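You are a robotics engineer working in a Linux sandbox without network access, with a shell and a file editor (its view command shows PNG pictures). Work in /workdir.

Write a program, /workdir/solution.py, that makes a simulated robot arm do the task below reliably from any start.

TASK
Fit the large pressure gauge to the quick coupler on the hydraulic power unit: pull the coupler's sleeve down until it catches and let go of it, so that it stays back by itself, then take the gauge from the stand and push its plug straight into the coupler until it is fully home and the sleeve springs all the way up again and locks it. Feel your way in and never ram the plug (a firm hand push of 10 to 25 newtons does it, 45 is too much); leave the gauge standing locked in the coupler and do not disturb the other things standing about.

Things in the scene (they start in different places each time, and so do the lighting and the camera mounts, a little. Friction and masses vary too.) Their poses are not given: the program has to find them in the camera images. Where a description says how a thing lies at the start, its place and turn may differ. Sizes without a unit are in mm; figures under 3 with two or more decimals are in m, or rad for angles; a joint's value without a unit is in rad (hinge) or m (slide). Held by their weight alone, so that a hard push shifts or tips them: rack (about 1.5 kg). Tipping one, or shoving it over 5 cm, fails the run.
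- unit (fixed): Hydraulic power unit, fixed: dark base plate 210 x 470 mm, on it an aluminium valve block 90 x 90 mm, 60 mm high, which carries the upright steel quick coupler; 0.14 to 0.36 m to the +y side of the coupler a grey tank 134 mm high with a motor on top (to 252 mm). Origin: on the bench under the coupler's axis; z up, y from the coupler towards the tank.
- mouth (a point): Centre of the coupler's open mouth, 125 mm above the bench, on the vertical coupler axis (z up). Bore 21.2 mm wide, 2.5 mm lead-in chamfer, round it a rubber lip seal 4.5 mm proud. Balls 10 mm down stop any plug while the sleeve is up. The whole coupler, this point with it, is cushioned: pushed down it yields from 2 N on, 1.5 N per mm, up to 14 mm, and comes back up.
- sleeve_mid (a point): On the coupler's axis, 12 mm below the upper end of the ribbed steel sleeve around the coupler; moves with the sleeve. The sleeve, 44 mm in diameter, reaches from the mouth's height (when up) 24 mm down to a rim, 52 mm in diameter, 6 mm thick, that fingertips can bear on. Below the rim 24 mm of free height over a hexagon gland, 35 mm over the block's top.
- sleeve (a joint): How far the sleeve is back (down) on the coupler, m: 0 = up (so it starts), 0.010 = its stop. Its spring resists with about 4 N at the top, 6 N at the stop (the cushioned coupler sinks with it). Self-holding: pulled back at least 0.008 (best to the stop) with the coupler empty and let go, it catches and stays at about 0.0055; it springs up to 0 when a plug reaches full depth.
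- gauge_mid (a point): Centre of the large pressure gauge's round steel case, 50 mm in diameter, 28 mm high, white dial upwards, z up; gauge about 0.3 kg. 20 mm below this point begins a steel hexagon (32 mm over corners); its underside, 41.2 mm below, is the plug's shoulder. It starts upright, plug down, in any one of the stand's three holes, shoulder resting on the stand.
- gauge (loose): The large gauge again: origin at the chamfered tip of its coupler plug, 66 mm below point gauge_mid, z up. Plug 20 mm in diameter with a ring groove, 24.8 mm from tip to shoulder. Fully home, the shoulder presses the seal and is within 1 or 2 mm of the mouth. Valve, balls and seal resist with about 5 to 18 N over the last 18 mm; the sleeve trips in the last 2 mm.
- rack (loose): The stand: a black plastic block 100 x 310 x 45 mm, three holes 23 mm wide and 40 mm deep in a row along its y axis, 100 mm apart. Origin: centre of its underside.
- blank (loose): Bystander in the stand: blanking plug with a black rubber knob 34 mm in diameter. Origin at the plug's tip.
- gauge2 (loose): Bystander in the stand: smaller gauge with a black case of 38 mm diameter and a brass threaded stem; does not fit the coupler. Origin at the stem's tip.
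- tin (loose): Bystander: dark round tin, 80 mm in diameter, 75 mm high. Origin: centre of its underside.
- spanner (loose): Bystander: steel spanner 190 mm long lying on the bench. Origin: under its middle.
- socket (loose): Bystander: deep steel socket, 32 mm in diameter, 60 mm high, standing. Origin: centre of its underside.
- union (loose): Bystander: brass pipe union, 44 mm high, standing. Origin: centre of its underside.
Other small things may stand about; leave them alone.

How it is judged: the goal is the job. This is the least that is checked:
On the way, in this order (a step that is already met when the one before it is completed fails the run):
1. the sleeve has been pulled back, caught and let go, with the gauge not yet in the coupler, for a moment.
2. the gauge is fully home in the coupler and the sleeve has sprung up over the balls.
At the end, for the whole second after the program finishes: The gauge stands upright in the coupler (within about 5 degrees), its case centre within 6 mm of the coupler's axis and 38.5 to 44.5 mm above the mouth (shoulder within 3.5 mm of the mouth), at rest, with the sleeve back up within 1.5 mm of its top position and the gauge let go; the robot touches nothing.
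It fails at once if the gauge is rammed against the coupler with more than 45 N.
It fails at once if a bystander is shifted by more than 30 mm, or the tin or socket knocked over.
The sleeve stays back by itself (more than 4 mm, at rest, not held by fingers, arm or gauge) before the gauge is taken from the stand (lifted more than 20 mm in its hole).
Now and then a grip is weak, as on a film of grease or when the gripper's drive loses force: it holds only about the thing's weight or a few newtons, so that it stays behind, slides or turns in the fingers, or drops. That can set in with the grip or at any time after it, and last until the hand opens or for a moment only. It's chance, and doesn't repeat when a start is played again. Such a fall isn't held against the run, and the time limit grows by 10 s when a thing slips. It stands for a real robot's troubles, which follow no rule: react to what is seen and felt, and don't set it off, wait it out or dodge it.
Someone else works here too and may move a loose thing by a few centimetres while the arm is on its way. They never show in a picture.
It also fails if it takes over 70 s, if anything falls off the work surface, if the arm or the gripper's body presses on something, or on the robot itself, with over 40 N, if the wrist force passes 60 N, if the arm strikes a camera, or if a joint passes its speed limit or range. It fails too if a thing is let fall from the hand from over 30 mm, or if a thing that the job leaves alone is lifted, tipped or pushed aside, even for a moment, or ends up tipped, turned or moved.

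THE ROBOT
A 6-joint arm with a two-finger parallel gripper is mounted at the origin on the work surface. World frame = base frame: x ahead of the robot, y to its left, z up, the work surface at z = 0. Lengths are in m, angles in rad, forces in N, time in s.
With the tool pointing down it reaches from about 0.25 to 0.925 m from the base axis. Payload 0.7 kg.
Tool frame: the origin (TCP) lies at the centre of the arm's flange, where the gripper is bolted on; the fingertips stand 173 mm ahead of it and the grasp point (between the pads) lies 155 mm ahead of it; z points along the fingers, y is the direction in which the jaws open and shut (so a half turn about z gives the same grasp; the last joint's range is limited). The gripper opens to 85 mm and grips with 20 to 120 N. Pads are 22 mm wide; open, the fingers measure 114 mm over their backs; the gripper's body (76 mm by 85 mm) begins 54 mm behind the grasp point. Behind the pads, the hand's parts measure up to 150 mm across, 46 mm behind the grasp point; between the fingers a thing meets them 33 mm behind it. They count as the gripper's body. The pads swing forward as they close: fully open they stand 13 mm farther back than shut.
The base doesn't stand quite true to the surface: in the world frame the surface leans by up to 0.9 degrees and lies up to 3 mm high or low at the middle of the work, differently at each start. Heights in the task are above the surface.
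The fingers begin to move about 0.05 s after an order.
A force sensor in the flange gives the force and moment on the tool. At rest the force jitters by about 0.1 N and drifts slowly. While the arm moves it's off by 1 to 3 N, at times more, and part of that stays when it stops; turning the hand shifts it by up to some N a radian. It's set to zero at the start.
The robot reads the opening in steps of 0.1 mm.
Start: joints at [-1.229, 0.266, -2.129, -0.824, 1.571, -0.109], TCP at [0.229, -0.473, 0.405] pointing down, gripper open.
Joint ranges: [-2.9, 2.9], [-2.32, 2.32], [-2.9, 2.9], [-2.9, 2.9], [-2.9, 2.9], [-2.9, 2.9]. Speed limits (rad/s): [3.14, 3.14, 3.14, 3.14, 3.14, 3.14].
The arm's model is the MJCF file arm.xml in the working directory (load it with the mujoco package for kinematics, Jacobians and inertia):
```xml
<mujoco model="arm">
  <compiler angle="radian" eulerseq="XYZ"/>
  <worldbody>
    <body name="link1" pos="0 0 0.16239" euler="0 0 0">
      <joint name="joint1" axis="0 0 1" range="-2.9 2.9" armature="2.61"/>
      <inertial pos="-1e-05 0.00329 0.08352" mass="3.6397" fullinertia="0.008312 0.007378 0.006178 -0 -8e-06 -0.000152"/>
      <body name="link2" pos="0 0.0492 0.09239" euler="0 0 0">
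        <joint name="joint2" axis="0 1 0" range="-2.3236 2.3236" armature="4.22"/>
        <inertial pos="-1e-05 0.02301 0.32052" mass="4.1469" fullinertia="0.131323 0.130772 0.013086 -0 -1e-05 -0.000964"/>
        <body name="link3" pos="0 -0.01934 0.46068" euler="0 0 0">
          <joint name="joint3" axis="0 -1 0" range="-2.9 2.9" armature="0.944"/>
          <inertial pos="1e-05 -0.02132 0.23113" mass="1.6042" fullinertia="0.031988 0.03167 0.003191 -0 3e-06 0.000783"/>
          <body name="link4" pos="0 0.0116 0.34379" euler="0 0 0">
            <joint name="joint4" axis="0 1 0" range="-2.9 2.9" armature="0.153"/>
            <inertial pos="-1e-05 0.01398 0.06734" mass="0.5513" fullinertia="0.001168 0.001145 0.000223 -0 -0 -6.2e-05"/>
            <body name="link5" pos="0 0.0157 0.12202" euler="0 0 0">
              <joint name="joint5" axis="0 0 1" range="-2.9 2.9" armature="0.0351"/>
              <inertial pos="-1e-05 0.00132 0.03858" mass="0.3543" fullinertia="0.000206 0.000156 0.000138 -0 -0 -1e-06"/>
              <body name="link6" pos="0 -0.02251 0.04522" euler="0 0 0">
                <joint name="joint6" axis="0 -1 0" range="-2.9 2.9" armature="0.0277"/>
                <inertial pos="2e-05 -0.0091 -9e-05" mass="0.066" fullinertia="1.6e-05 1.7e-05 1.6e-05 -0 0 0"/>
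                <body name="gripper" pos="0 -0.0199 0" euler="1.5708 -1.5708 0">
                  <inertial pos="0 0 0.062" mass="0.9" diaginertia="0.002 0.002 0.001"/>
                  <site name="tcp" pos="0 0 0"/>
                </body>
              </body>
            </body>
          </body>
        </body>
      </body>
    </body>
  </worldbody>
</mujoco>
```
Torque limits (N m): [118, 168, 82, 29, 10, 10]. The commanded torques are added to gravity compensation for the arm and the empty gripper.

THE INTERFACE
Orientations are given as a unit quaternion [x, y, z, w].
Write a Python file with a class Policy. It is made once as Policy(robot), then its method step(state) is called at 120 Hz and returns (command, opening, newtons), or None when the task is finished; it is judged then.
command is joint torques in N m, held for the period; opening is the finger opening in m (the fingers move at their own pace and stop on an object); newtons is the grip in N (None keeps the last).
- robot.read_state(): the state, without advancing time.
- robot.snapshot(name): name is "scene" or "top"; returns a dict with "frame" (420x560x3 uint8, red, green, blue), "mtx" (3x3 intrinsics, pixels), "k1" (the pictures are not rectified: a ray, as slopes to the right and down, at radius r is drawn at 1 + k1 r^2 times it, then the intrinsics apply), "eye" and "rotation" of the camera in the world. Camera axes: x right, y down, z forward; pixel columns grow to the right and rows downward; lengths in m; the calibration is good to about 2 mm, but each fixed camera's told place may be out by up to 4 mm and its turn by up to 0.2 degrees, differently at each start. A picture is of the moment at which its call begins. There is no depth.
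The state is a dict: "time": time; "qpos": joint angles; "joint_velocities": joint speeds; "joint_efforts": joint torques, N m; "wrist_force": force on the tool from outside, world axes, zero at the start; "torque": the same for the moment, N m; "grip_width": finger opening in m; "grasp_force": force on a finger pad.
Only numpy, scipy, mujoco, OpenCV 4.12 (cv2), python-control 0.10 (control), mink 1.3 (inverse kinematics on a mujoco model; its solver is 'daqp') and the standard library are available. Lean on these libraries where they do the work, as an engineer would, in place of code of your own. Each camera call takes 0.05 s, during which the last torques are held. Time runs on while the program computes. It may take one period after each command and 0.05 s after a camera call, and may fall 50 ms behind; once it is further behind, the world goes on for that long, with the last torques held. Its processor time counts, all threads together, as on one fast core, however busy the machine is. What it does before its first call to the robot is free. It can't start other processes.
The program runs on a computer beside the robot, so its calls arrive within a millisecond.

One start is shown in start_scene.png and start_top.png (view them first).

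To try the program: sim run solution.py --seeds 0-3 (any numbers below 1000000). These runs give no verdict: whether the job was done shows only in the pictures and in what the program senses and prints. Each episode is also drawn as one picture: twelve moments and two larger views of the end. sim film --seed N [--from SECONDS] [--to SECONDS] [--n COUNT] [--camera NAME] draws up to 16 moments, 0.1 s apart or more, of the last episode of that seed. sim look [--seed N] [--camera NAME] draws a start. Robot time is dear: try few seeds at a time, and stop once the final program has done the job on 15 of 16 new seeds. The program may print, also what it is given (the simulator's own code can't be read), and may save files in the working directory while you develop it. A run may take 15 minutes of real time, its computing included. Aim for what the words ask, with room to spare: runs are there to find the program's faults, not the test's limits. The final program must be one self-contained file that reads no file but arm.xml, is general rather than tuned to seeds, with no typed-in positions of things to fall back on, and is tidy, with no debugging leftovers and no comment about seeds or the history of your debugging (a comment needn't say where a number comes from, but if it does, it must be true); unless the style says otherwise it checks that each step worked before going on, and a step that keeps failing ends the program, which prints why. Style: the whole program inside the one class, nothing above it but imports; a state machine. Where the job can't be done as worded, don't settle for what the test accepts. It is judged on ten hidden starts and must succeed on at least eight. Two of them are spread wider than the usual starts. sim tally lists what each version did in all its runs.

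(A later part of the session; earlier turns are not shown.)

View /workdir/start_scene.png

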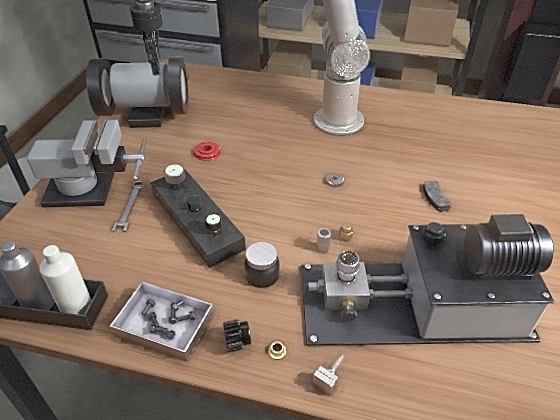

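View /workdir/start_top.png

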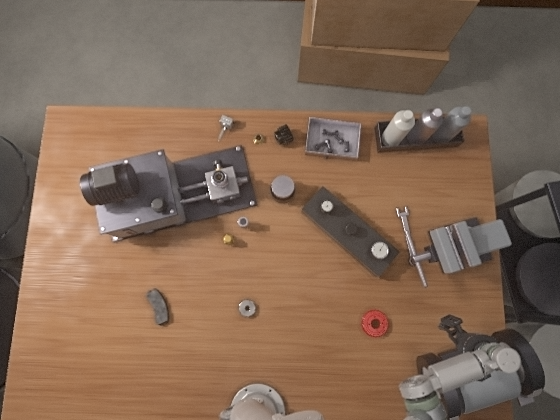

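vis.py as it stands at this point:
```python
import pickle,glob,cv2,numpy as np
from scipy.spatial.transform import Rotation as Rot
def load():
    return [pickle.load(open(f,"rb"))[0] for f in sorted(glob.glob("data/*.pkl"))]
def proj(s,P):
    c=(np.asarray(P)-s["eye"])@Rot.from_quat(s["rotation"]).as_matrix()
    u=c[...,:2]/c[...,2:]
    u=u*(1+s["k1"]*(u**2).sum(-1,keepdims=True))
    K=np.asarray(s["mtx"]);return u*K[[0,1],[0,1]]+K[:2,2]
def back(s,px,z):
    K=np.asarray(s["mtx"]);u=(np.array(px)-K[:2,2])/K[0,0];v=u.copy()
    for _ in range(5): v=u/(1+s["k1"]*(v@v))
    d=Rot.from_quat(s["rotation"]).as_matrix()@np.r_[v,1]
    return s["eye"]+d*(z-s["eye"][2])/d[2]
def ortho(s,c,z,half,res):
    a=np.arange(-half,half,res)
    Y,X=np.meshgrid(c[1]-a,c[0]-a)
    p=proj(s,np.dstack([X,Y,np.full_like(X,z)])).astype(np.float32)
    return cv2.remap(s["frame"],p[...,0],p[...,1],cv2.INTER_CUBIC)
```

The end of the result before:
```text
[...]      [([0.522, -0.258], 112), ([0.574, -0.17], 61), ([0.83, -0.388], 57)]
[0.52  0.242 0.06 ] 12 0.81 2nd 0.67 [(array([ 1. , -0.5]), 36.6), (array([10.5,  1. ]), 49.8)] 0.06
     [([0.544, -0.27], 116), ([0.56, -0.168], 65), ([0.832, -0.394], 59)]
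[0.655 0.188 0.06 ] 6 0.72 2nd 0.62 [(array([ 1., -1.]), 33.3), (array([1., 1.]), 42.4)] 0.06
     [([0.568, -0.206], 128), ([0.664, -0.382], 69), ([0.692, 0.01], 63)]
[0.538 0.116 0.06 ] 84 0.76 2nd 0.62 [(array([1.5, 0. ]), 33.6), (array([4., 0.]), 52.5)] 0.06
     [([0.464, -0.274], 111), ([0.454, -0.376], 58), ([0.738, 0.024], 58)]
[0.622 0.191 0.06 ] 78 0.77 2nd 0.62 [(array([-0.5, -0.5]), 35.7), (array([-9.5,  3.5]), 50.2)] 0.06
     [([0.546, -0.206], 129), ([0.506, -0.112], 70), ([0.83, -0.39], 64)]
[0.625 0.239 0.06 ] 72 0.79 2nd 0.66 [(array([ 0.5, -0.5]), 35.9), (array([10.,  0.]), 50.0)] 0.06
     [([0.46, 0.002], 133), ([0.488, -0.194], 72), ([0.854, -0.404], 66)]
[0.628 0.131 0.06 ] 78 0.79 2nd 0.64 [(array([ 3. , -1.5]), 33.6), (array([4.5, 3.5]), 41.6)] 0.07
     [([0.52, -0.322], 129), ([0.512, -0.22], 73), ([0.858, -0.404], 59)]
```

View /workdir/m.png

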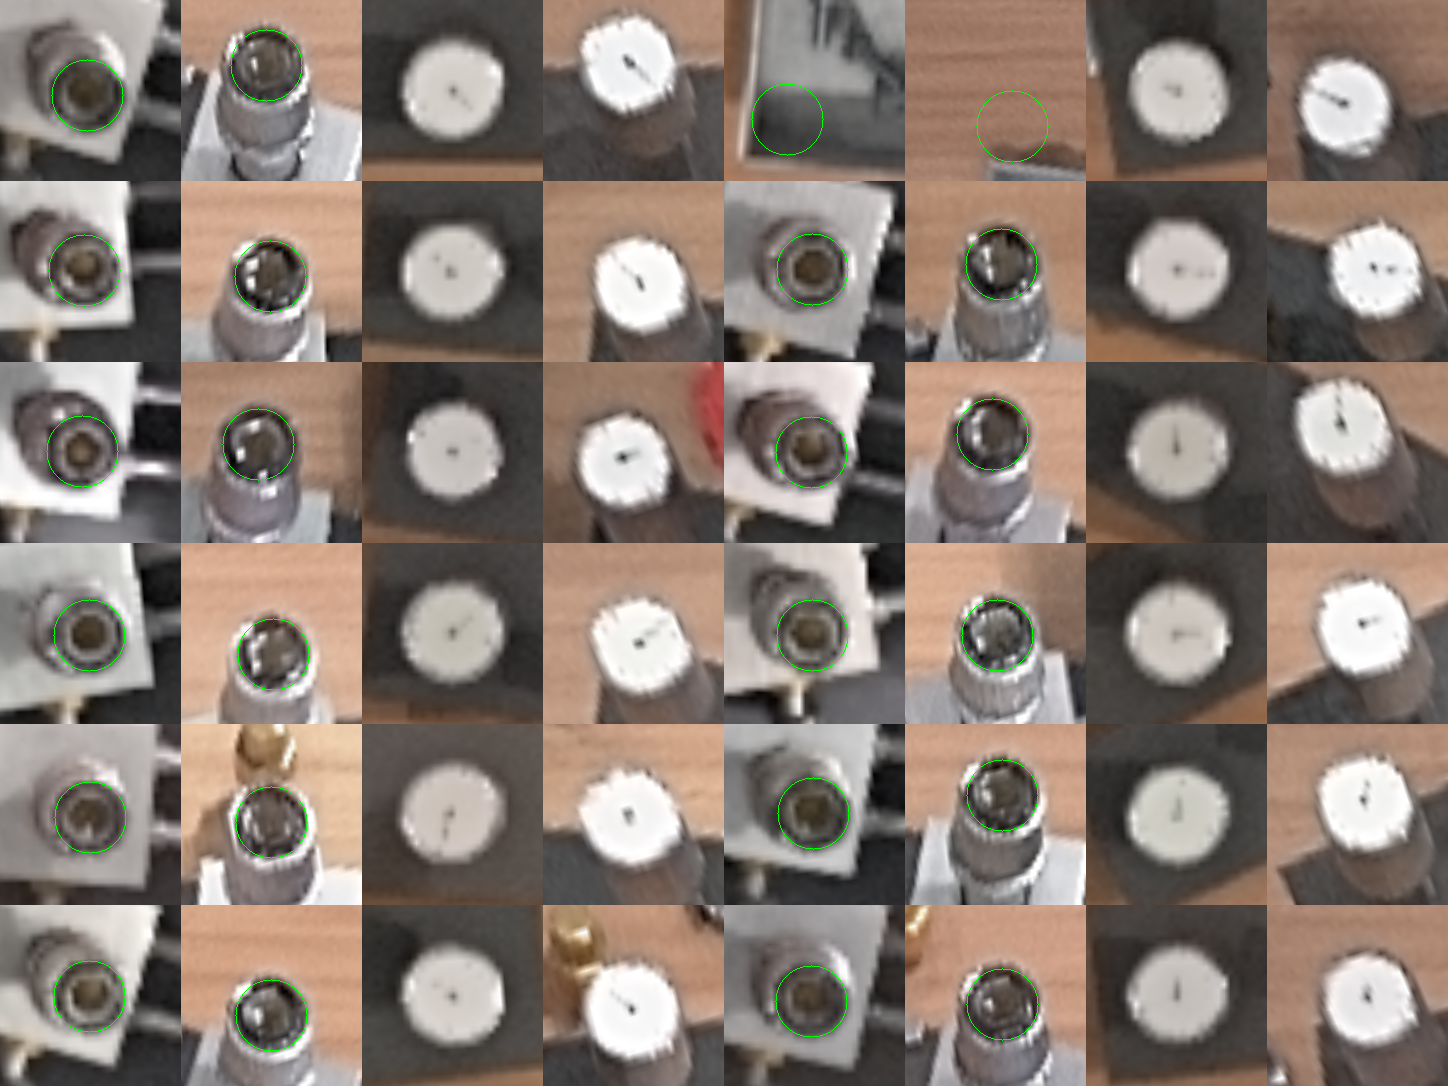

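```bash
cd /workdir; cat > solution.py <<'E'
import cv2
import mink
import mujoco
import numpy as np
from scipy.spatial.transform import Rotation


class Policy:
    """Fits the large pressure gauge to the quick coupler.

    A state machine: each state is a generator method that yields once per control period and
    returns the name of the next state. The cameras find things to a few millimetres; the rest is
    felt with the wrist force sensor. Positions of the hand are those of its grasp point.
    """

    DT = 1 / 120
    UP = np.array([0.0, 0.0, 1.0])
    ATTEMPTS = 5                 # entries into one state before giving up

    # Arm and hand.
    DRY_FRICTION = np.array([6.7, 9.5, 4.4, 1.05, 0.48, 0.5])
    VISCOUS_FRICTION = np.array([4.0, 6.0, 2.5, 0.4, 0.4, 0.3])
    TORQUE_LIMIT = np.array([118.0, 168.0, 82.0, 29.0, 10.0, 10.0])
    GRASP_POINT = 0.155          # ahead of the flange
    FINGERTIP = 0.015            # ahead of the grasp point, half open
    OPEN = 0.085
    JAWS_ALONG_X = np.pi         # headings of the jaws that keep the last joint in its range
    JAWS_ALONG_Y = 1.5 * np.pi
    TRAVEL_HEIGHT = 0.23

    # Coupler and gauge.
    BLOCK_HEIGHT = 0.060
    MOUTH_HEIGHT = 0.125
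    SEAL_ABOVE_MOUTH = 0.003
    RIM_BELOW_MOUTH = 0.024
    SLEEVE_WIDTH = 0.044
    CASE_WIDTH = 0.050
    DIAL_HEIGHT = 0.100          # in the stand
    DIAL_ABOVE_MID = 0.014
    TIP_BELOW_MID = 0.066
    PLUG_LENGTH = 0.0248
    GAUGE_WEIGHT = 2.9
    PUSH = 22.0
    GRIP = 80.0

    def __init__(self, robot):
        self.robot = robot
        self.model = mujoco.MjModel.from_xml_path("arm.xml")
        self.data = mujoco.MjData(self.model)
        self.reference = mink.Configuration(self.model)
        self.ik_task = mink.FrameTask("tcp", "site", position_cost=1.0, orientation_cost=0.3)
        self.ik_limits = [
            mink.ConfigurationLimit(self.model, min_distance_from_limits=0.05),
            mink.VelocityLimit(self.model, {f"joint{i}": 2.4 for i in range(1, 7)}),
        ]
        self.jacobian = np.zeros((3, 6))
        self.speed_ref = np.zeros(6)
        self.accel_ref = np.zeros(6)
        self.integral = np.zeros(6)
        self.raw_force = np.zeros(3)
        self.force_zero = np.zeros(3)
        self.opening, self.newtons = self.OPEN, 20.0
        self.load = 0.0
        self.camera_shift = {"top": np.zeros(3), "scene": np.zeros(3)}
        self.entries = {}
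        self.state = "find_coupler"
        self.routine = None

    # ---------------------------------------------------------------- state machine

    def step(self, state):
        self.sense(state)
        if self.routine is None:
            self.reference.update(state["qpos"])
            self.goal = self.hand.copy()
            self.heading = np.arctan2(self.tool[1, 1], self.tool[0, 1]) % (2 * np.pi)
            self.enter(self.state)
        while self.state not in ("done", "failed"):
            try:
                next(self.routine)
                return self.servo(), self.opening, self.newtons
            except StopIteration as end:
                self.enter(end.value)
        return None

    def enter(self, name):
        self.entries[name] = self.entries.get(name, 0) + 1
        if self.entries[name] > self.ATTEMPTS:
            name = self.fail(f"{self.trouble}, and {self.ATTEMPTS} tries did not help")
        self.state = name
        if name not in ("done", "failed"):
            self.routine = getattr(self, name)()

    def retry(self, name, trouble):
        self.trouble = trouble
        print(f"{self.time:.1f} s: {trouble}")
        return name

    def fail(self, reason):
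        print(f"{self.time:.1f} s: giving up: {reason}")
        return "failed"

    # ---------------------------------------------------------------- states

    def find_coupler(self):
        yield
        self.mouth_rays = self.locate_mouth(self.look("top"), self.look("scene"))
        if self.mouth_rays is None:
            return self.retry("find_coupler", "the coupler is not to be seen")
        self.mouth = self.triangulate(self.mouth_rays.values(), self.MOUTH_HEIGHT + self.SEAL_ABOVE_MOUTH, 1.0)
        self.mouth[2] -= self.SEAL_ABOVE_MOUTH
        return "centre_on_sleeve"

    def centre_on_sleeve(self):
        """Pinch the sleeve along x, then along y, giving way to it: that finds the coupler's axis."""
        self.opening = self.OPEN
        around = self.mouth + (self.FINGERTIP - 0.014) * self.UP
        yield from self.travel(around + 0.035 * self.UP, self.JAWS_ALONG_X)
        yield from self.zero_force()
        if not (yield from self.move(around, speed=0.08, guard=8.0)):
            yield from self.rise(self.TRAVEL_HEIGHT)
            return self.retry("centre_on_sleeve", "the fingers do not pass around the sleeve")
        for heading in (self.JAWS_ALONG_X, self.JAWS_ALONG_Y):
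            yield from self.turn_around(self.SLEEVE_WIDTH, heading)
            if not (yield from self.pinch(self.SLEEVE_WIDTH)):
                return self.retry("centre_on_sleeve", "the sleeve is not between the fingers")
            self.goal += self.along_jaws(self.hand - self.goal)
        self.mouth[:2] = self.goal[:2]
        return "pull_sleeve"

    def pull_sleeve(self):
        """Press the rim down to its stop, let go, and feel for the rim again: it must stay lower."""
        yield from self.set_fingers(self.SLEEVE_WIDTH + 0.002)
        yield from self.zero_force()
        start = self.goal.copy()
        if not (yield from self.press(2.5, 0.025, 0.015)):
            yield from self.move(start)
            return self.retry("centre_on_sleeve", "the sleeve's rim is not to be felt")
        if self.entries["pull_sleeve"] == 1 or not hasattr(self, "rim_up"):
            self.rim_up = self.hand[2]
        yield from self.press(11.0, 0.026, 0.025)
        yield from self.wait(0.15)
        yield from self.move(np.r_[start[:2], self.rim_up + 0.002], speed=0.05)
        yield from self.zero_force()
        yield from self.press(2.5, 0.012, 0.015)
        held_back = self.rim_up - self.hand[2]
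        print("held back", held_back, self.rim_up)
        yield from self.move(start, speed=0.05)
        if not 0.0035 < held_back < 0.008:
            return self.retry("pull_sleeve", "the sleeve has not caught")
        self.mouth[2] = self.rim_up - self.FINGERTIP + self.RIM_BELOW_MOUTH
        self.calibrate_cameras()
        yield from self.set_fingers(self.OPEN)
        yield from self.rise(self.TRAVEL_HEIGHT)
        return "find_gauge"

    def find_gauge(self):
        yield from self.wait(0.1)
        self.dial = self.locate_dial(self.look("top"), self.look("scene"))
        print("dial", self.dial, "mouth", self.mouth)
        if self.dial is None:
            return self.retry("find_gauge", "the gauge is not to be seen")
        return "reach_gauge"

    def reach_gauge(self):
        self.opening = self.OPEN
        yield from self.travel(self.dial + 0.035 * self.UP, self.JAWS_ALONG_Y)
        yield from self.zero_force()
        view = self.look("scene")
        seen, score = self.find_disc(view, self.dial, 0.06)
        print("relook", seen - self.dial, score)
        if np.linalg.norm(seen - self.dial) > 0.005:
            self.dial = seen
            return self.retry("reach_gauge", "the gauge has been moved")
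        if not (yield from self.move(self.dial - self.DIAL_ABOVE_MID * self.UP, speed=0.08, guard=6.0)):
            yield from self.rise(self.TRAVEL_HEIGHT)
            return self.retry("reach_gauge", "the fingers do not pass around the gauge")
        return "grip_gauge"

    def grip_gauge(self):
        for heading in (self.JAWS_ALONG_Y, self.JAWS_ALONG_X):
            yield from self.turn_around(self.CASE_WIDTH, heading)
            if not (yield from self.pinch(self.CASE_WIDTH)):
                return self.retry("reach_gauge", "the gauge is not between the fingers")
            self.goal += self.along_jaws(self.hand - self.goal)
        print("gripped at", self.hand - self.dial)
        self.opening, self.newtons = 0.0, self.GRIP
        yield from self.wait(0.3)
        return "lift_gauge"

    def lift_gauge(self):
        self.load = self.GAUGE_WEIGHT
        yield from self.move(self.goal + 0.035 * self.UP, speed=0.1)
        yield from self.wait(0.2)
        print("weight", self.force, self.width)
        return "carry_gauge"

    def carry_gauge(self):
        yield from self.travel(self.mouth + (self.TIP_BELOW_MID + 0.02) * self.UP, self.JAWS_ALONG_Y)
        yield from self.zero_force()
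        seen, score = self.find_disc(self.look("scene"), self.hand + self.DIAL_ABOVE_MID * self.UP, 0.04)
        print("in hand", seen - self.hand, score, self.width)
        return "insert_plug"

    def insert_plug(self):
        yield from self.press(self.PUSH, 0.075, 0.02, yielding=True)
        yield from self.wait(0.3)
        print("pushed", self.hand - self.mouth, self.force)
        return "test_lock"

    def test_lock(self):
        held = yield from self.press(-8.0, 0.03, 0.02, yielding=True)
        print("tug", held, self.hand - self.mouth, self.force)
        yield from self.press(0.0, 0.005, 0.01, yielding=True)
        return "let_go"

    def let_go(self):
        self.load = 0.0
        yield from self.set_fingers(self.OPEN)
        yield from self.rise(self.goal[2] + 0.08)
        yield from self.wait(0.1)
        seen, score = self.find_disc(self.look("scene"), self.mouth + 0.0555 * self.UP, 0.04)
        print("final", seen - self.mouth, score)
        return "done"

    # ---------------------------------------------------------------- moves

    def wait(self, seconds):
        for _ in range(round(seconds / self.DT)):
            yield

    def zero_force(self):
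        yield from self.wait(0.12)
        readings = []
        for _ in range(12):
            readings.append(self.raw_force)
            yield
        self.force_zero = np.mean(readings, axis=0)

    def move(self, target, heading=None, speed=0.5, guard=None):
        """Smooth straight move. Stops and returns False if the force passes guard."""
        start, start_heading = self.goal.copy(), self.heading
        way = target - start
        turn = 0.0 if heading is None else heading - start_heading
        length = np.linalg.norm(way)
        seconds = max(1.875 * length / speed, np.sqrt(5.8 * length / 1.5), 1.875 * abs(turn) / 1.9, 0.1)
        for u in np.linspace(0, 1, int(seconds / self.DT) + 1)[1:]:
            share = u ** 3 * (10 - 15 * u + 6 * u * u)
            self.goal, self.heading = start + share * way, start_heading + share * turn
            yield
            if guard is not None and np.linalg.norm(self.force) > guard:
                return False
        return True

    def rise(self, height):
        if self.goal[2] < height - 0.001:
            yield from self.move(np.r_[self.goal[:2], height], speed=0.3)

    def travel(self, target, heading):
        if np.linalg.norm((target - self.goal)[:2]) > 0.06:
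            yield from self.rise(self.TRAVEL_HEIGHT)
            yield from self.move(np.r_[target[:2], self.TRAVEL_HEIGHT], heading, speed=0.7)
        yield from self.move(target, heading, speed=0.3)

    def set_fingers(self, opening):
        self.opening, self.newtons = opening, 20.0
        yield from self.wait(0.12 + abs(opening - self.width) / 0.14)

    def turn_around(self, diameter, heading):
        if abs(heading - self.heading) > 0.01:
            yield from self.set_fingers(diameter + 0.026)
            yield from self.move(self.goal, heading)

    def along_jaws(self, vector):
        jaws = np.array([np.cos(self.heading), np.sin(self.heading), 0.0])
        return jaws * (jaws @ vector)

    def pinch(self, diameter):
        """Close slowly on a round thing, giving way to the finger that touches first."""
        yield from self.set_fingers(diameter + 0.022)
        yield from self.zero_force()
        balanced = 0
        for _ in range(round(4.0 / self.DT)):
            side = self.along_jaws(self.force)
            push = np.linalg.norm(side)
            self.goal += side / max(push, 1e-6) * np.clip(0.004 * (push - 0.4), 0, 0.02) * self.DT
            if push < 1.5:
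                self.opening = max(self.opening - 0.025 * self.DT, diameter - 0.006)
            balanced = balanced + 1 if self.pad_force > 5.0 and push < 1.0 else 0
            if balanced > 24 or self.width < diameter - 0.004:
                break
            yield
        print("pinch", self.width, self.hand, self.force, balanced)
        return abs(self.width - diameter) < 0.003

    def press(self, newtons, reach, speed, yielding=False):
        """Move along z until the hand is pushed up with newtons; False if reach is used up first."""
        start = self.goal[2]
        direction = np.sign(self.force[2] - newtons)
        pace = 0.0
        while (self.force[2] - newtons) * direction > 0:
            if abs(self.goal[2] - start) > reach:
                return False
            pace = min(pace + 0.3 * self.DT, speed, 0.006 + 0.005 * abs(self.force[2] - newtons))
            self.goal[2] += direction * pace * self.DT
            if yielding:
                side = self.force[:2]
                push = np.linalg.norm(side)
                self.goal[:2] += side / max(push, 1e-6) * np.clip(0.002 * (push - 1.0), 0, 0.01) * self.DT
            yield
        return True

    # ---------------------------------------------------------------- sensing and servo

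    def sense(self, state):
        self.time = state["time"]
        self.width, self.pad_force = state["grip_width"], state["grasp_force"]
        self.raw_force = 0.5 * (self.raw_force + state["wrist_force"])
        self.force = self.raw_force - self.force_zero
        self.data.qpos[:], self.data.qvel[:] = state["qpos"], state["joint_velocities"]
        mujoco.mj_forward(self.model, self.data)
        self.tool = self.data.site("tcp").xmat.reshape(3, 3)
        self.hand = self.data.site("tcp").xpos + self.GRASP_POINT * self.tool[:, 2]

    def servo(self):
        """Joint torques that follow the goal pose: computed torque with friction compensation."""
        turn = Rotation.from_euler("xz", [np.pi, self.heading + np.pi / 2]).as_matrix()
        flange = self.goal - self.GRASP_POINT * turn[:, 2]
        self.ik_task.set_target(mink.SE3.from_rotation_and_translation(mink.SO3.from_matrix(turn), flange))
        speed = mink.solve_ik(self.reference, [self.ik_task], self.DT, "daqp", 1e-8, limits=self.ik_limits)
        error = self.reference.q - self.data.qpos
        self.reference.integrate_inplace(speed, self.DT)
        self.accel_ref += 0.4 * (np.clip((speed - self.speed_ref) / self.DT, -12, 12) - self.accel_ref)
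        self.speed_ref = speed

        torque = np.zeros(6)
        mujoco.mj_mulM(self.model, self.data, torque,
                       self.accel_ref + 1600 * error + 60 * (speed - self.data.qvel))
        torque += self.VISCOUS_FRICTION * speed
        torque += 0.85 * self.DRY_FRICTION * np.clip((speed + 12 * error) / 0.004, -1, 1)
        self.integral += self.DRY_FRICTION * np.clip(error / 0.0005, -1, 1) * 2 * self.DT
        self.integral = np.clip(self.integral, -0.4 * self.DRY_FRICTION, 0.4 * self.DRY_FRICTION)
        mujoco.mj_jac(self.model, self.data, self.jacobian, None, self.hand, self.model.body("gripper").id)
        torque += self.integral + self.load * self.jacobian[2]
        return np.clip(torque, -self.TORQUE_LIMIT, self.TORQUE_LIMIT)

    # ---------------------------------------------------------------- vision

    def look(self, name):
        view = dict(self.robot.snapshot(name))
        view["eye"] = np.asarray(view["eye"]) + self.camera_shift[name]
        return view

    def calibrate_cameras(self):
        """Shift each camera so that its ray to the mouth meets the mouth as it was felt."""
        for name, (eye, ray) in self.mouth_rays.items():
            miss = self.mouth + self.SEAL_ABOVE_MOUTH * self.UP - eye
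            self.camera_shift[name] = miss - ray * (ray @ miss)
        print("shift", self.camera_shift)

    @staticmethod
    def project(view, points):
        local = (points - view["eye"]) @ Rotation.from_quat(view["rotation"]).as_matrix()
        slopes = local[..., :2] / local[..., 2:]
        slopes *= 1 + view["k1"] * (slopes ** 2).sum(axis=-1, keepdims=True)
        mtx = np.asarray(view["mtx"])
        return (slopes * np.diag(mtx)[:2] + mtx[:2, 2]).astype(np.float32)

    @staticmethod
    def grid(half_x, half_y, pitch):
        axes = [np.arange(-round(half / pitch), round(half / pitch) + 1) * pitch for half in (half_x, half_y)]
        return np.meshgrid(*axes, indexing="ij")

    def rectify(self, view, centre, half_x, half_y, pitch):
        """The picture laid onto the level plane through centre, and the world point of each cell."""
        x, y = self.grid(half_x, half_y, pitch)
        points = np.dstack([x, y, np.zeros_like(x)]) + centre
        picture = cv2.remap(view["frame"], self.project(view, points), None, cv2.INTER_LINEAR,
                            borderMode=cv2.BORDER_REPLICATE)
        return picture.astype(np.float32), points

    def rectify_bench(self, view, height, pitch):
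        """The same for all that lies within reach ahead of the robot."""
        return self.rectify(view, np.array([0.55, 0.0, height]), 0.42, 0.7, pitch)

    @staticmethod
    def whiteness(picture):
        red, green, blue = cv2.split(picture)
        return np.maximum(2 * cv2.min(cv2.min(red, green), blue) - cv2.max(cv2.max(red, green), blue), 0)

    @staticmethod
    def peak(scores, points):
        cell = np.unravel_index(scores.argmax(), scores.shape)
        return points[cell].copy(), float(scores[cell])

    @staticmethod
    def ray(view, point):
        way = point - view["eye"]
        return view["eye"], way / np.linalg.norm(way)

    def triangulate(self, rays, height, height_weight):
        """The point nearest to the rays, drawn towards the expected height."""
        rows, targets = [height_weight * self.UP[None]], [[height_weight * height]]
        for eye, ray in rays:
            across = np.eye(3) - np.outer(ray, ray)
            rows.append(across)
            targets.append(across @ eye)
        return np.linalg.lstsq(np.vstack(rows), np.concatenate(targets), rcond=None)[0]

    def locate_mouth(self, top, scene):
        """Rays to the mouth: a bright square (the block) with the dark seal above it in both views."""
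        picture, points = self.rectify_bench(top, self.BLOCK_HEIGHT, 0.003)
        white = self.whiteness(picture)
        x, y = self.grid(0.066, 0.066, 0.003)
        scores = -1.0
        for angle in np.radians(np.arange(0, 90, 6)):
            c, s = np.cos(angle), np.sin(angle)
            square = np.clip((0.045 - np.maximum(abs(c * x + s * y), abs(c * y - s * x))) / 0.003 + 0.5, 0, 1)
            square[np.hypot(x, y) < 0.026] = 0.5
            scores = np.maximum(scores, cv2.matchTemplate(white, square.astype(np.float32), cv2.TM_CCOEFF_NORMED))
        scores = np.pad(scores, len(x) // 2)

        best, rays = 0.0, None
        for _ in range(8):
            block, squareness = self.peak(scores, points)
            scores[np.linalg.norm(points - block, axis=2) < 0.05] = 0
            block[2] = self.MOUTH_HEIGHT + self.SEAL_ABOVE_MOUTH
            from_top, top_score = self.find_seal(top, block, 0.008)
            from_scene, scene_score = self.find_seal(scene, from_top, 0.025)
            score = squareness * min(top_score, scene_score)
            self.dbg.append((round(squareness, 2), round(top_score, 2), round(scene_score, 2))) if hasattr(self, "dbg") else 0
            if score > best:
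                best, rays = score, {"top": self.ray(top, from_top), "scene": self.ray(scene, from_scene)}
        return rays if best > 0.2 else None

    def find_seal(self, view, near, reach):
        """Best match for the dark seal inside the sleeve's bright upper edge."""
        radius = np.hypot(*self.grid(0.022, 0.022, 0.001))
        pattern = np.interp(radius, [0.007, 0.0105, 0.013, 0.017, 0.020], [0.2, 0.5, 0, 0, 1])
        pattern[radius > 0.0225] = pattern[radius <= 0.0225].mean()
        picture, points = self.rectify(view, near, reach + 0.022, reach + 0.022, 0.001)
        scores = cv2.matchTemplate(picture.mean(axis=2), pattern.astype(np.float32), cv2.TM_CCOEFF_NORMED)
        return self.peak(scores, points[22:-22, 22:-22])

    def disc_scores(self, picture, pitch):
        """How much whiter a dial-sized disc at each cell is than its surroundings."""
        radius = np.hypot(*self.grid(0.034, 0.034, pitch))
        disc, ring = radius < 0.023, (radius > 0.026) & (radius < 0.034)
        return cv2.filter2D(self.whiteness(picture), -1, disc / disc.sum() - ring / ring.sum())

    def find_disc(self, view, near, reach):
        picture, points = self.rectify(view, near, reach + 0.034, reach + 0.034, 0.001)
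        return self.peak(self.disc_scores(picture, 0.001)[34:-34, 34:-34], points[34:-34, 34:-34])

    def locate_dial(self, top, scene):
        """Centre of the large white dial, which both cameras must see at its height in the stand."""
        picture, points = self.rectify_bench(top, self.DIAL_HEIGHT, 0.003)
        from_top = self.disc_scores(picture, 0.003)
        from_scene = self.disc_scores(self.rectify_bench(scene, self.DIAL_HEIGHT, 0.003)[0], 0.003)
        rough, score = self.peak(np.minimum(from_top, cv2.dilate(from_scene, np.ones((11, 11)))), points)
        if score < 85:
            return None
        rays = [self.ray(view, self.find_disc(view, rough, 0.02)[0]) for view in (top, scene)]
        return self.triangulate(rays, self.DIAL_HEIGHT, 0.1)
E
cat > t.py <<'E'
from vis import *
from solution import Policy
import time
np.set_printoptions(precision=4,suppress=True)
for d in load():
    p=Policy(None);p.dbg=[];t=time.time();r=p.locate_mouth(d["top"],d["scene"]);t1=time.time();g=p.locate_dial(d["top"],d["scene"])
    print(p.triangulate(r.values(),.128,1),g,round(t1-t,2),round(time.time()-t1,2),sorted(p.dbg,key=lambda a:-a[0]*min(a[1:]))[:3])
E
python t.py
cat > local.py <<'E'
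import numpy as np,mujoco,time,matplotlib.pyplot as plt
from solution import Policy
f,ax=plt.subplots(3,2,figsize=(16,10))
for row,k in enumerate((.7,1,1.3)):
    class P(Policy):
        def find_coupler(s):
            yield from s.travel(np.array([.6,.2,.16]),np.pi)
            yield from s.wait(.4)
            for d in np.r_[np.eye(3),-np.eye(3)]:
                yield from s.move(s.goal+.003*d,speed=.01); yield from s.wait(.2)
            yield from s.move(s.goal,1.5*np.pi);yield from s.wait(.5)
            yield from s.press(5,.03,.02);yield from s.wait(.5)
            return "done"
    p=P(None);m=mujoco.MjModel.from_xml_path("arm.xml");m.opt.gravity[:]=0;m.opt.timestep=1/1200
    m.dof_frictionloss[:]=p.DRY_FRICTION*k;m.dof_damping[:]=p.VISCOUS_FRICTION;m.opt.noslip_iterations=5;m.dof_solref[:]=[.002,1];m.dof_solimp[:,:2]=.999
    d=mujoco.MjData(m);d.qpos[:]=[-1.229, 0.266, -2.129, -0.824, 1.571, -0.109];L=[];t0=time.time()
    while 1:
        g=getattr(p,"goal",None);g=None if g is None else g.copy()
        o=p.step(dict(time=d.time,qpos=d.qpos+2e-5*np.random.randn(6),joint_velocities=d.qvel+1e-3*np.random.randn(6),wrist_force=np.zeros(3),grip_width=.085,grasp_force=0))
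        if o is None:break
        if g is not None:L.append(np.r_[d.time,(p.hand-g)*1e3,d.qvel])
        d.qfrc_applied[:]=o[0];mujoco.mj_step(m,d,10)
    L=np.array(L);print((time.time()-t0)/len(L));ax[row,0].plot(L[:,0],L[:,1:4]);ax[row,0].set_ylim(-1,1);ax[row,1].plot(L[:,0],L[:,4:])
plt.tight_layout();plt.savefig("m.png",dpi=80)
E
python local.py
```

View /workdir/m.png

```text
[0.6589 0.1614 0.1321] [ 0.5752 -0.1327  0.1115] 0.08 0.05 [(0.72, 0.58, 0.69), (0.61, 0.47, 0.28), (0.52, 0.23, 0.28)]
[0.5521 0.2986 0.1261] [ 0.5373 -0.3804  0.0955] 0.09 0.04 [(0.64, 0.6, 0.59), (0.65, 0.26, 0.31), (0.51, 0.19, 0.24)]
[0.5713 0.3125 0.1268] [ 0.5129 -0.2484  0.094 ] 0.07 0.03 [(0.79, 0.54, 0.7), (0.52, 0.25, 0.25), (0.48, 0.21, 0.2)]
[0.4612 0.135  0.1285] [ 0.5783 -0.2438  0.0981] 0.08 0.03 [(0.83, 0.59, 0.62), (0.66, 0.27, 0.27), (0.5, 0.2, 0.24)]
[0.581  0.2787 0.1289] [ 0.3941 -0.3722  0.0958] 0.08 0.03 [(0.72, 0.42, 0.55), (0.55, 0.13, 0.35), (0.64, 0.09, 0.27)]
[0.5655 0.3082 0.1304] [ 0.5201 -0.2575  0.1094] 0.08 0.03 [(0.76, 0.51, 0.62), (0.58, 0.43, 0.23), (0.5, 0.22, 0.22)]
[0.5232 0.2426 0.1256] [ 0.5437 -0.2702  0.0942] 0.07 0.03 [(0.81, 0.56, 0.7), (0.67, 0.33, 0.31), (0.51, 0.22, 0.25)]
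[0.656  0.1876 0.1278] [ 0.5672 -0.2034  0.102 ] 0.08 0.03 [(0.72, 0.52, 0.66), (0.56, 0.17, 0.15), (0.51, 0.14, 0.31)]
[0.5405 0.116  0.1275] [ 0.4633 -0.2758  0.0976] 0.07 0.03 [(0.76, 0.64, 0.72), (0.5, 0.19, 0.24), (0.62, 0.43, 0.12)]
[0.6189 0.1915 0.1305] [ 0.5445 -0.2024  0.1042] 0.07 0.03 [(0.77, 0.53, 0.7), (0.62, 0.23, 0.28), (0.58, 0.16, 0.2)]
[0.6282 0.2396 0.1253] [0.4611 0.0016 0.095 ] 0.07 0.03 [(0.79, 0.59, 0.69), (0.55, 0.23, 0.21), (0.53, 0.18, 0.22)]
[0.6316 0.1316 0.1271] [ 0.519  -0.3202  0.0961] 0.08 0.04 [(0.79, 0.58, 0.65), (0.64, 0.23, 0.41), (0.49, 0.22, 0.24)]
0.0002471600223324609
0.00024644476659515624
0.00024587023095378423
```

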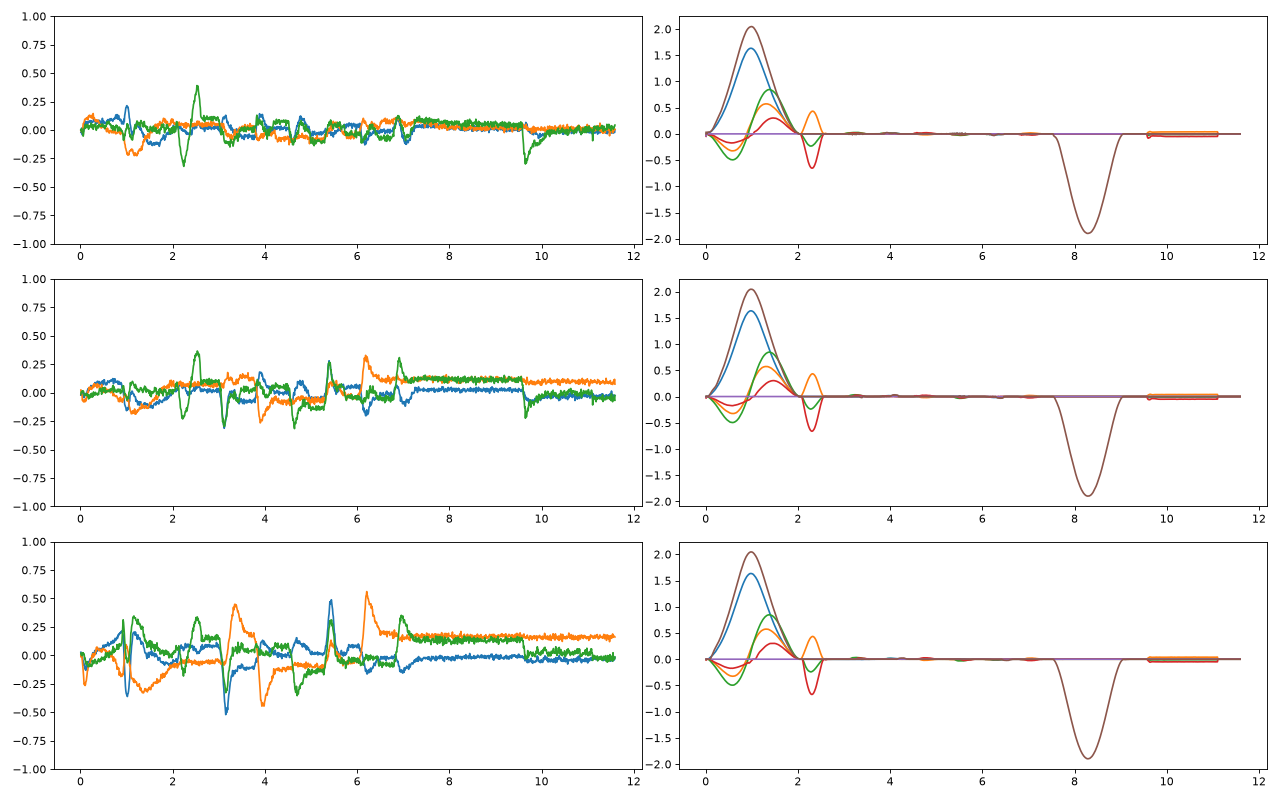

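```bash
cd /workdir; python - <<'E'
s=open("solution.py").read()
s=s.replace('''        yield
        self.mouth_rays = self.locate_mouth(self.look("top"), self.look("scene"))''','''        self.mouth_rays = self.locate_mouth(*(yield from self.look("top", "scene")))''')
s=s.replace('self.locate_dial(self.look("top"), self.look("scene"))','self.locate_dial(*(yield from self.look("top", "scene")))')
s=s.replace('view = self.look("scene")','view, = yield from self.look("scene")')
s=s.replace('self.find_disc(self.look("scene"),','self.find_disc((yield from self.look("scene"))[0],')
s=s.replace('''    def look(self, name):
        view = dict(self.robot.snapshot(name))
        view["eye"] = np.asarray(view["eye"]) + self.camera_shift[name]
        return view
''','''    def look(self, *names):
        """Take pictures. The last torques stay on meanwhile, so first leave the arm to its friction."""
        self.coasting = True
        yield
        self.coasting = False
        views = [dict(self.robot.snapshot(name)) for name in names]
        for name, view in zip(names, views):
            view["eye"] = np.asarray(view["eye"]) + self.camera_shift[name]
        return views
''')
s=s.replace('''        mujoco.mj_jac(self.model, self.data, self.jacobian, None, self.hand, self.model.body("gripper").id)
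        torque += self.integral + self.load * self.jacobian[2]
''','''        torque += self.integral + payload
''')
s=s.replace('''        turn = Rotation.from_euler("xz"''','''        mujoco.mj_jac(self.model, self.data, self.jacobian, None, self.hand, self.model.body("gripper").id)
        payload = self.load * self.jacobian[2]
        if self.coasting:
            return payload

        turn = Rotation.from_euler("xz"''')
s=s.replace("        self.load = 0.0\n        self.camera","        self.load = 0.0\n        self.coasting = False\n        self.camera")
open("solution.py","w").write(s)
E
cat > wrap.txt <<'E'

import pickle, time as _t, os
np.set_printoptions(precision=4, suppress=True)
Base = Policy
class Policy(Base):
    def __init__(s, robot):
        super().__init__(robot); s.L=[]; s.V=[]; s.fn="logs/%d.pkl"%_t.time_ns(); print(s.fn)
    def look(s,*n):
        v=yield from super().look(*n)
        s.V.append((s.time,s.state,n,v,s.hand.copy())); return v
    def enter(s,n):
        super().enter(n); print("%.1f"%s.time,"->",n); s.dump()
    def dump(s):
        if s.state in("done","failed") or s.time>60: pickle.dump((s.L,s.V),open(s.fn,"wb"))
    def step(s,st):
        o=super().step(st)
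        s.L.append(dict(st,hand=s.hand.copy(),goal=s.goal.copy(),force=s.force.copy(),state=s.state,op=s.opening))
        return o
E
cat > plot.py <<'E'
import pickle,numpy as np,matplotlib.pyplot as plt,sys,glob
fn=sys.argv[1] if sys.argv[1]!="-" else sorted(glob.glob("logs/*"))[-1]
L,V=pickle.load(open(fn,"rb"))
if len(sys.argv)>2: L=[l for l in L if float(sys.argv[2])<l["time"]<float(sys.argv[3])]
g=lambda k:np.array([l[k] for l in L]);t=g("time")
f,ax=plt.subplots(5,1,figsize=(18,13),sharex=True)
ax[0].plot(t,g("force"));ax[1].plot(t,g("hand")[:,2]*1e3);ax[2].plot(t,(g("hand")-g("goal"))*1e3);ax[2].set_ylim(-2,2)
ax[3].plot(t,g("grip_width")*1e3,t,g("op")*1e3,t,g("grasp_force"));ax[4].plot(t,g("torque"))
s=g("state")
for i in np.nonzero(s[1:]!=s[:-1])[0]:
    ax[1].text(t[i],g("hand")[:,2].max()*1e3,s[i+1],rotation=90,va="top");[a.axvline(t[i],c="k",lw=.5) for a in ax]
[a.grid() for a in ax];plt.tight_layout();plt.savefig("m.png",dpi=90)
E
mkdir -p logs; cat solution.py wrap.txt > dev.py; sim run dev.py --seeds 0; python plot.py -
```

View /workdir/m.png

```text
seed 0: ran (32.74 s, 0.08 s of it while the program computed)
  peaks (forces smoothed over 0.04 s; joint_speed as a share of its limit): {'wrist_N': 18.48, 'joint_speed': 0.6}
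  printed:
    logs/1799218249533931615.pkl
    0.0 -> find_coupler
    0.0 -> centre_on_sleeve
    pinch 0.0438 [0.6574 0.1613 0.13  ] [0.8017 0.0054 1.1371] 25
    pinch 0.0438 [0.6575 0.1605 0.1302] [-1.1413  0.7527  2.1518] 25
    8.9 -> pull_sleeve
    held back 0.006384774086254208 0.12147920276983148
    shift {'top': array([-0.0046,  0.    , -0.0014]), 'scene': array([ 0.002 , -0.0015, -0.0018])}
    13.8 -> find_gauge
    dial [ 0.5722 -0.1346  0.1045] mouth [0.6574 0.1605 0.1305]
    13.9 -> reach_gauge
    relook [ 0.    -0.001  0.   ] 136.15476989746094
    17.1 -> grip_gauge
    pinch 0.04944 [ 0.5724 -0.1347  0.0907] [-2.0621  0.3962  9.427 ] 25
    pinch 0.04944 [ 0.572  -0.1347  0.0907] [-0.3725  1.5879  6.5679] 25
    gripped at [-0.0002 -0.0001 -0.0138]
    22.4 -> lift_gauge
    weight [-1.322  -0.6486 -3.4666] 0.04812
    23.3 -> carry_gauge
    in hand [-0.012 -0.001  0.014] 105.09996795654297 0.04812
    25.9 -> insert_plug
    pushed [0.     0.0002 0.0296] [ 0.3607 -0.5891 21.3301]
    29.2 -> test_lock
    tug True [-0.0001  0.      0.045 ] [ 5.1204  1.2548 -8.1029]
    30.3 -> let_go
    final [-0.002  -0.001   0.0555] 155.25340270996094
    31.3 -> done
seed 0 drawn, picture: /workdir/pics/film_14_0.png
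1 run
```

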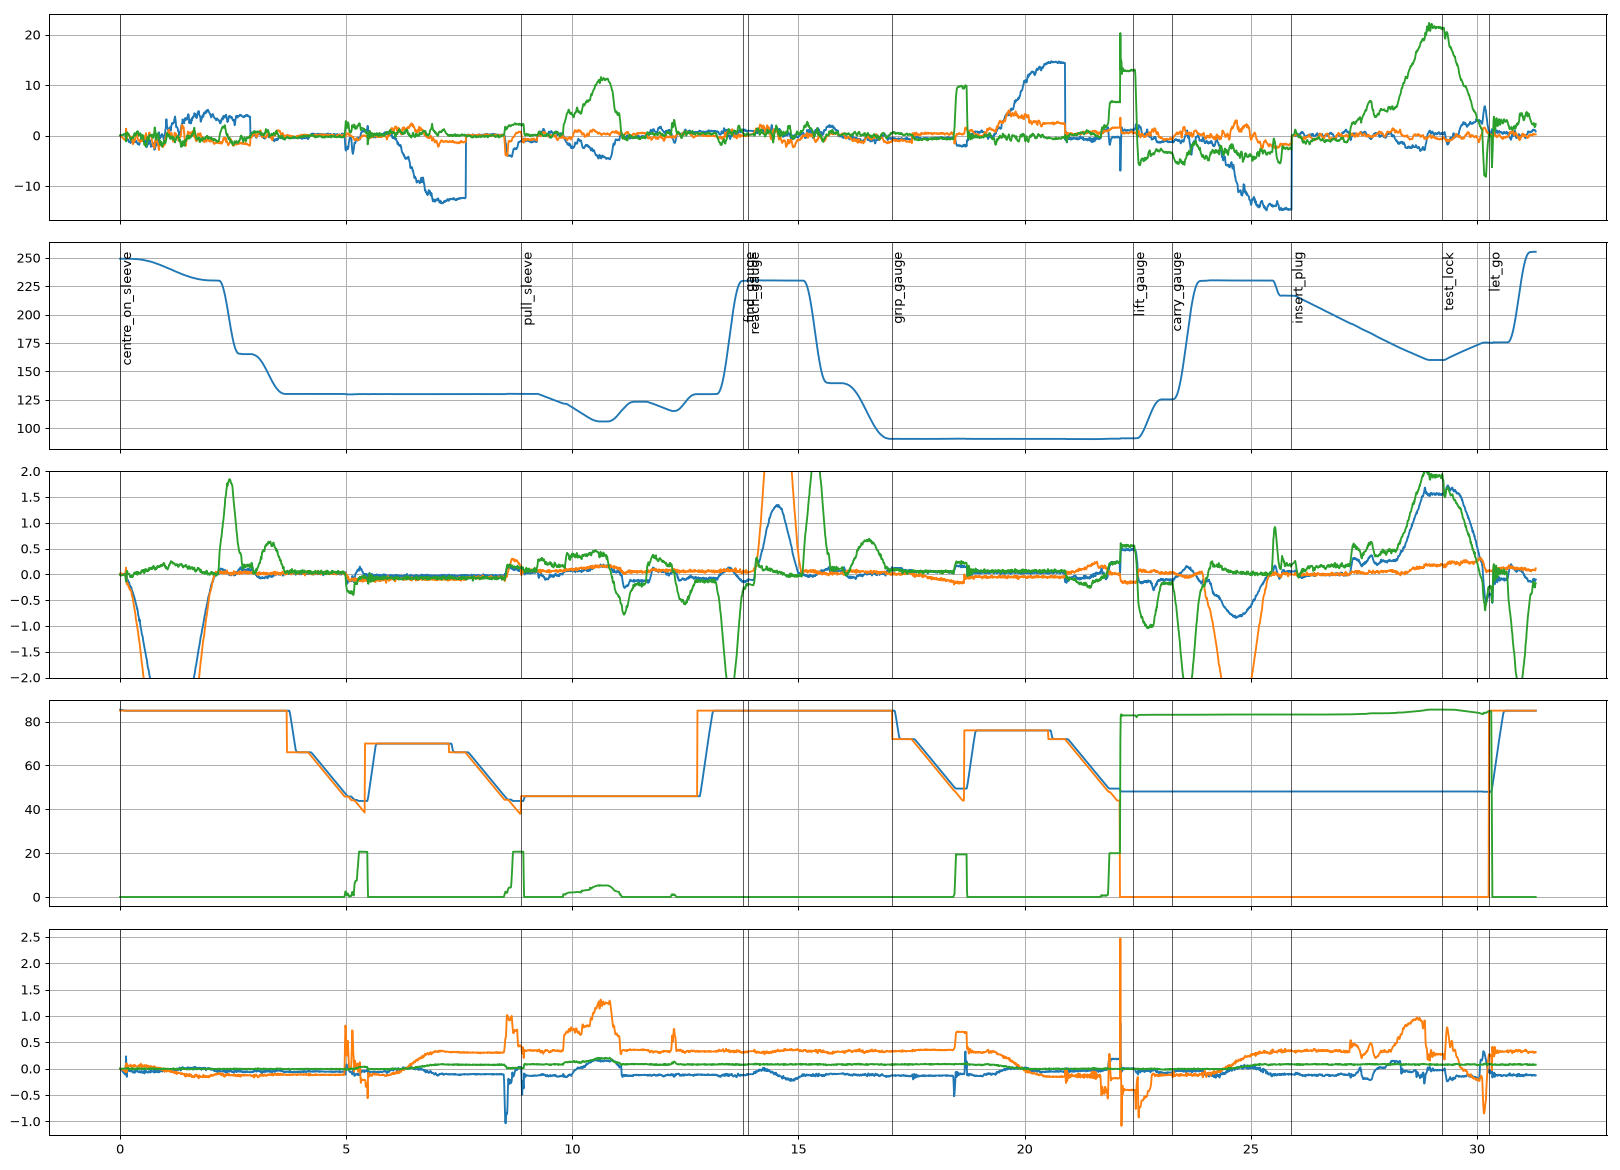

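View /workdir/pics/film_14_0.png

```bash
cd /workdir; sim run dev.py --seeds 1-4 | grep -v -- "->"
```

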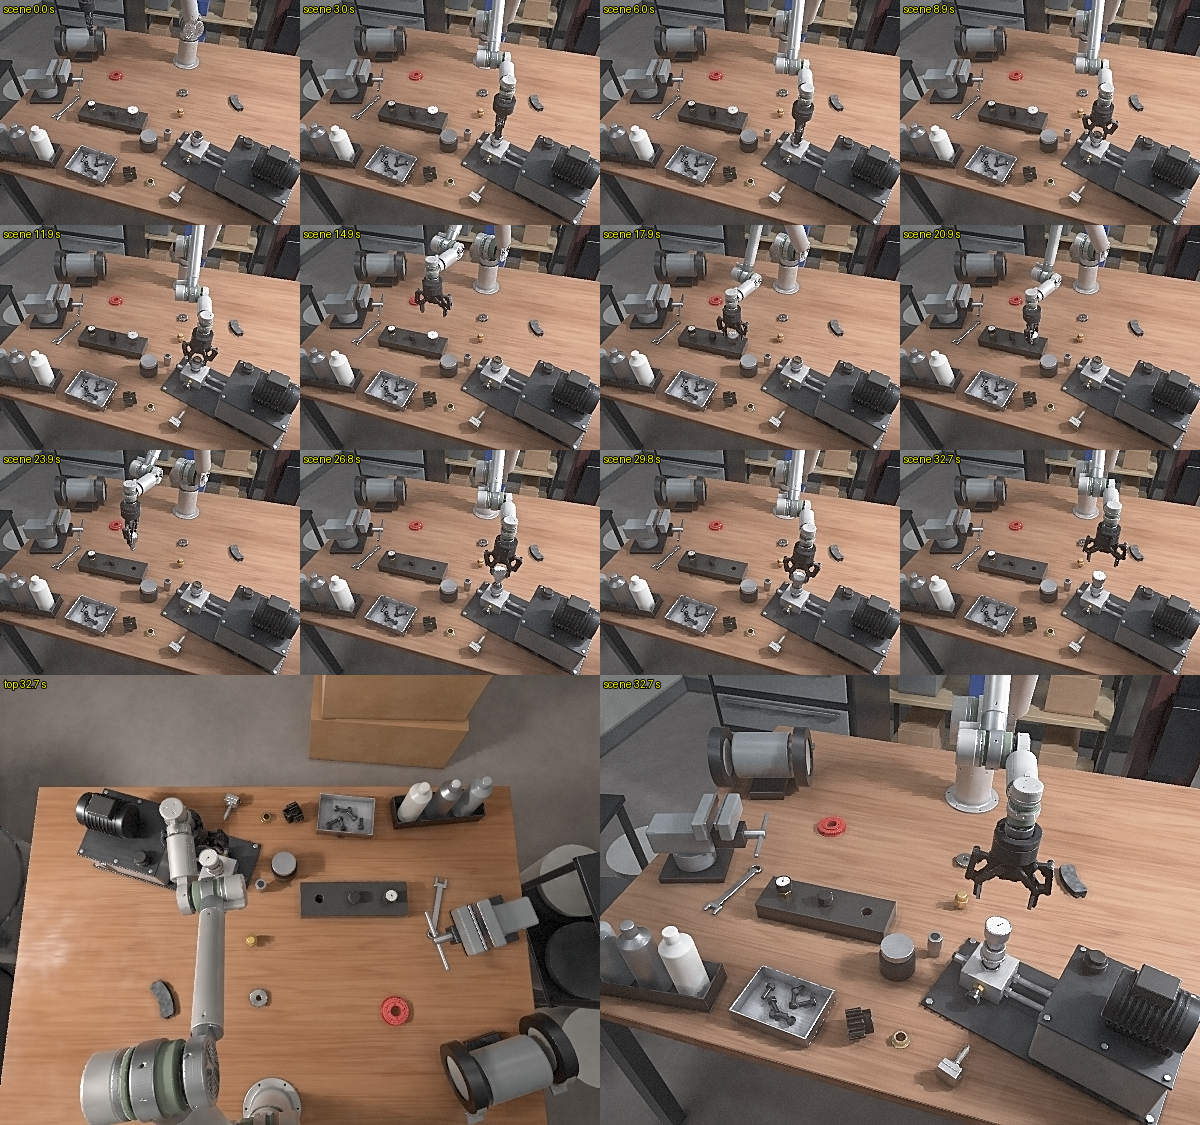

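```text
seed 1: ran (37.03 s, 0.12 s of it while the program computed)
  peaks (forces smoothed over 0.04 s; joint_speed as a share of its limit): {'wrist_N': 17.58, 'joint_speed': 0.67}
  printed:
    logs/1799218317339494433.pkl
    pinch 0.04392 [0.555  0.2987 0.1242] [-0.4614  0.9522  2.7469] 25
    pinch 0.04392 [0.555  0.2977 0.1241] [-0.3277  0.2679  1.1132] 25
    held back 0.006582587450489896 0.1166193252480821
    shift {'top': array([ 0.0051, -0.004 , -0.0003]), 'scene': array([-0.0019,  0.0034,  0.0026])}
    dial [ 0.5396 -0.3784  0.1024] mouth [0.555  0.2977 0.1256]
    relook [0. 0. 0.] 152.64657592773438
    pinch 0.04944 [ 0.5398 -0.3795  0.0887] [-0.6355  0.555   5.1114] 25
    pinch 0.04944 [ 0.5394 -0.3795  0.0885] [ 0.0874 -0.1395  5.7044] 25
    gripped at [-0.0002 -0.0012 -0.0139]
    weight [ 0.2974 -0.7792 -3.2198] 0.048600000000000004
    in hand [ 0.001 -0.001  0.014] 122.8148422241211 0.048600000000000004
    pushed [0.0006 0.0001 0.0218] [-1.4243  0.0311 21.2795]
    tug True [0.0005 0.0001 0.0363] [ 4.6423  2.0024 -8.353 ]
    final [0.     0.     0.0555] 153.64341735839844
seed 2: ran (32.98 s, 0.06 s of it while the program computed)
  peaks (forces smoothed over 0.04 s; joint_speed as a share of its limit): {'wrist_N': 17.58, 'joint_speed': 0.72}
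  printed:
    logs/1799218317472030541.pkl
    pinch 0.04392 [0.4578 0.1345 0.1266] [-0.1299  0.3221  1.4189] 25
    pinch 0.04392 [0.4577 0.1328 0.1265] [ 0.4084 -0.4885  2.067 ] 25
    held back 0.0066781590875791275 0.11823946968081794
    shift {'top': array([-0.0039,  0.0003, -0.0004]), 'scene': array([-0.0016, -0.0032,  0.0019])}
    dial [ 0.5748 -0.2455  0.0987] mouth [0.4578 0.1328 0.1272]
    relook [0.    0.002 0.   ] 140.997314453125
    pinch 0.04944 [ 0.5749 -0.2456  0.0849] [-1.304  -0.1547  9.6048] 25
    pinch 0.04944 [ 0.5752 -0.2456  0.0847] [0.4296 0.2334 6.6734] 25
    gripped at [ 0.0004 -0.0001 -0.0139]
    weight [-0.1525 -0.4702 -3.1533] 0.04812
    in hand [0.002 0.002 0.014] 95.25948333740234 0.04812
    pushed [-0.0001  0.      0.0289] [-0.3075  1.6467 21.632 ]
    tug True [-0.0004 -0.0001  0.0434] [ 5.2759  1.0576 -8.2192]
    final [-0.002   0.      0.0555] 171.6801300048828
seed 3: ran (33.94 s, 0.07 s of it while the program computed)
  peaks (forces smoothed over 0.04 s; joint_speed as a share of its limit): {'wrist_N': 17.96, 'joint_speed': 0.66}
  printed:
    logs/1799218317503830608.pkl
    pinch 0.04356 [0.569  0.3124 0.1248] [0.4575 0.0558 1.8796] 25
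    pinch 0.04356 [0.5688 0.314  0.1249] [-3.4589 -0.2384  2.4416] 25
    held back 0.006316278309082463 0.11627185766085929
    shift {'top': array([-0.0011,  0.0029,  0.0007]), 'scene': array([-0.0026,  0.0006,  0.0027])}
    dial [ 0.5113 -0.2465  0.0984] mouth [0.569  0.314  0.1253]
    relook [0.001 0.001 0.   ] 143.58522033691406
    pinch 0.04944 [ 0.5114 -0.2467  0.0846] [-0.3226 -0.4453  7.3163] 25
    pinch 0.04944 [ 0.5118 -0.2467  0.0847] [0.7171 0.321  8.4067] 25
    gripped at [ 0.0005 -0.0002 -0.0137]
    weight [-0.6284  0.6458 -4.1972] 0.04812
    in hand [ 0.001 -0.001  0.014] 92.23872375488281 0.04812
    pushed [-0.     -0.0006  0.0301] [-1.1449 -0.4529 21.3841]
    tug True [-0.0005 -0.0007  0.045 ] [ 3.9665  1.3849 -8.0839]
    final [-0.003   0.      0.0555] 166.10650634765625
seed 4: ran (35.57 s, 0.07 s of it while the program computed)
  peaks (forces smoothed over 0.04 s; joint_speed as a share of its limit): {'wrist_N': 13.66, 'joint_speed': 0.66}
  printed:
    logs/1799218317480686194.pkl
    pinch 0.04392 [0.5671 0.3083 0.1285] [ 0.4174 -0.6581  2.568 ] 25
    pinch 0.04392 [0.5673 0.3089 0.1285] [-0.5278 -0.3525  2.2216] 25
    held back 0.006179766743312415 0.11842244066580157
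    shift {'top': array([-0.0004,  0.0007,  0.0002]), 'scene': array([ 0.0027,  0.0007, -0.0028])}
    dial [ 0.5208 -0.2584  0.1056] mouth [0.5671 0.3089 0.1274]
    relook [ 0.001 -0.001  0.   ] 119.21153259277344
    pinch 0.04944 [ 0.5209 -0.2588  0.0917] [-0.8879  0.3581  7.569 ] 25
    pinch 0.04944 [ 0.521  -0.2588  0.0915] [-0.1369  0.2232 -0.0243] 25
    gripped at [ 0.0001 -0.0004 -0.0141]
    weight [-0.1722 -0.2173 -0.5327] 0.0
    in hand [-0.011 -0.027  0.014] 22.01840591430664 0.0
    pushed [ 0.0002 -0.0001  0.0114] [-1.7289 -0.9714  6.0291]
    tug False [-0.0002 -0.0003  0.0412] [ 0.6474 -0.4973  0.1408]
    final [-0.006  -0.033   0.0555] 10.682877540588379
seed 1 drawn, picture: /workdir/pics/film_18_1.png
seed 2 drawn, picture: /workdir/pics/film_18_2.png
seed 3 drawn, picture: /workdir/pics/film_18_3.png
seed 4 drawn, picture: /workdir/pics/film_18_4.png
4 run
```

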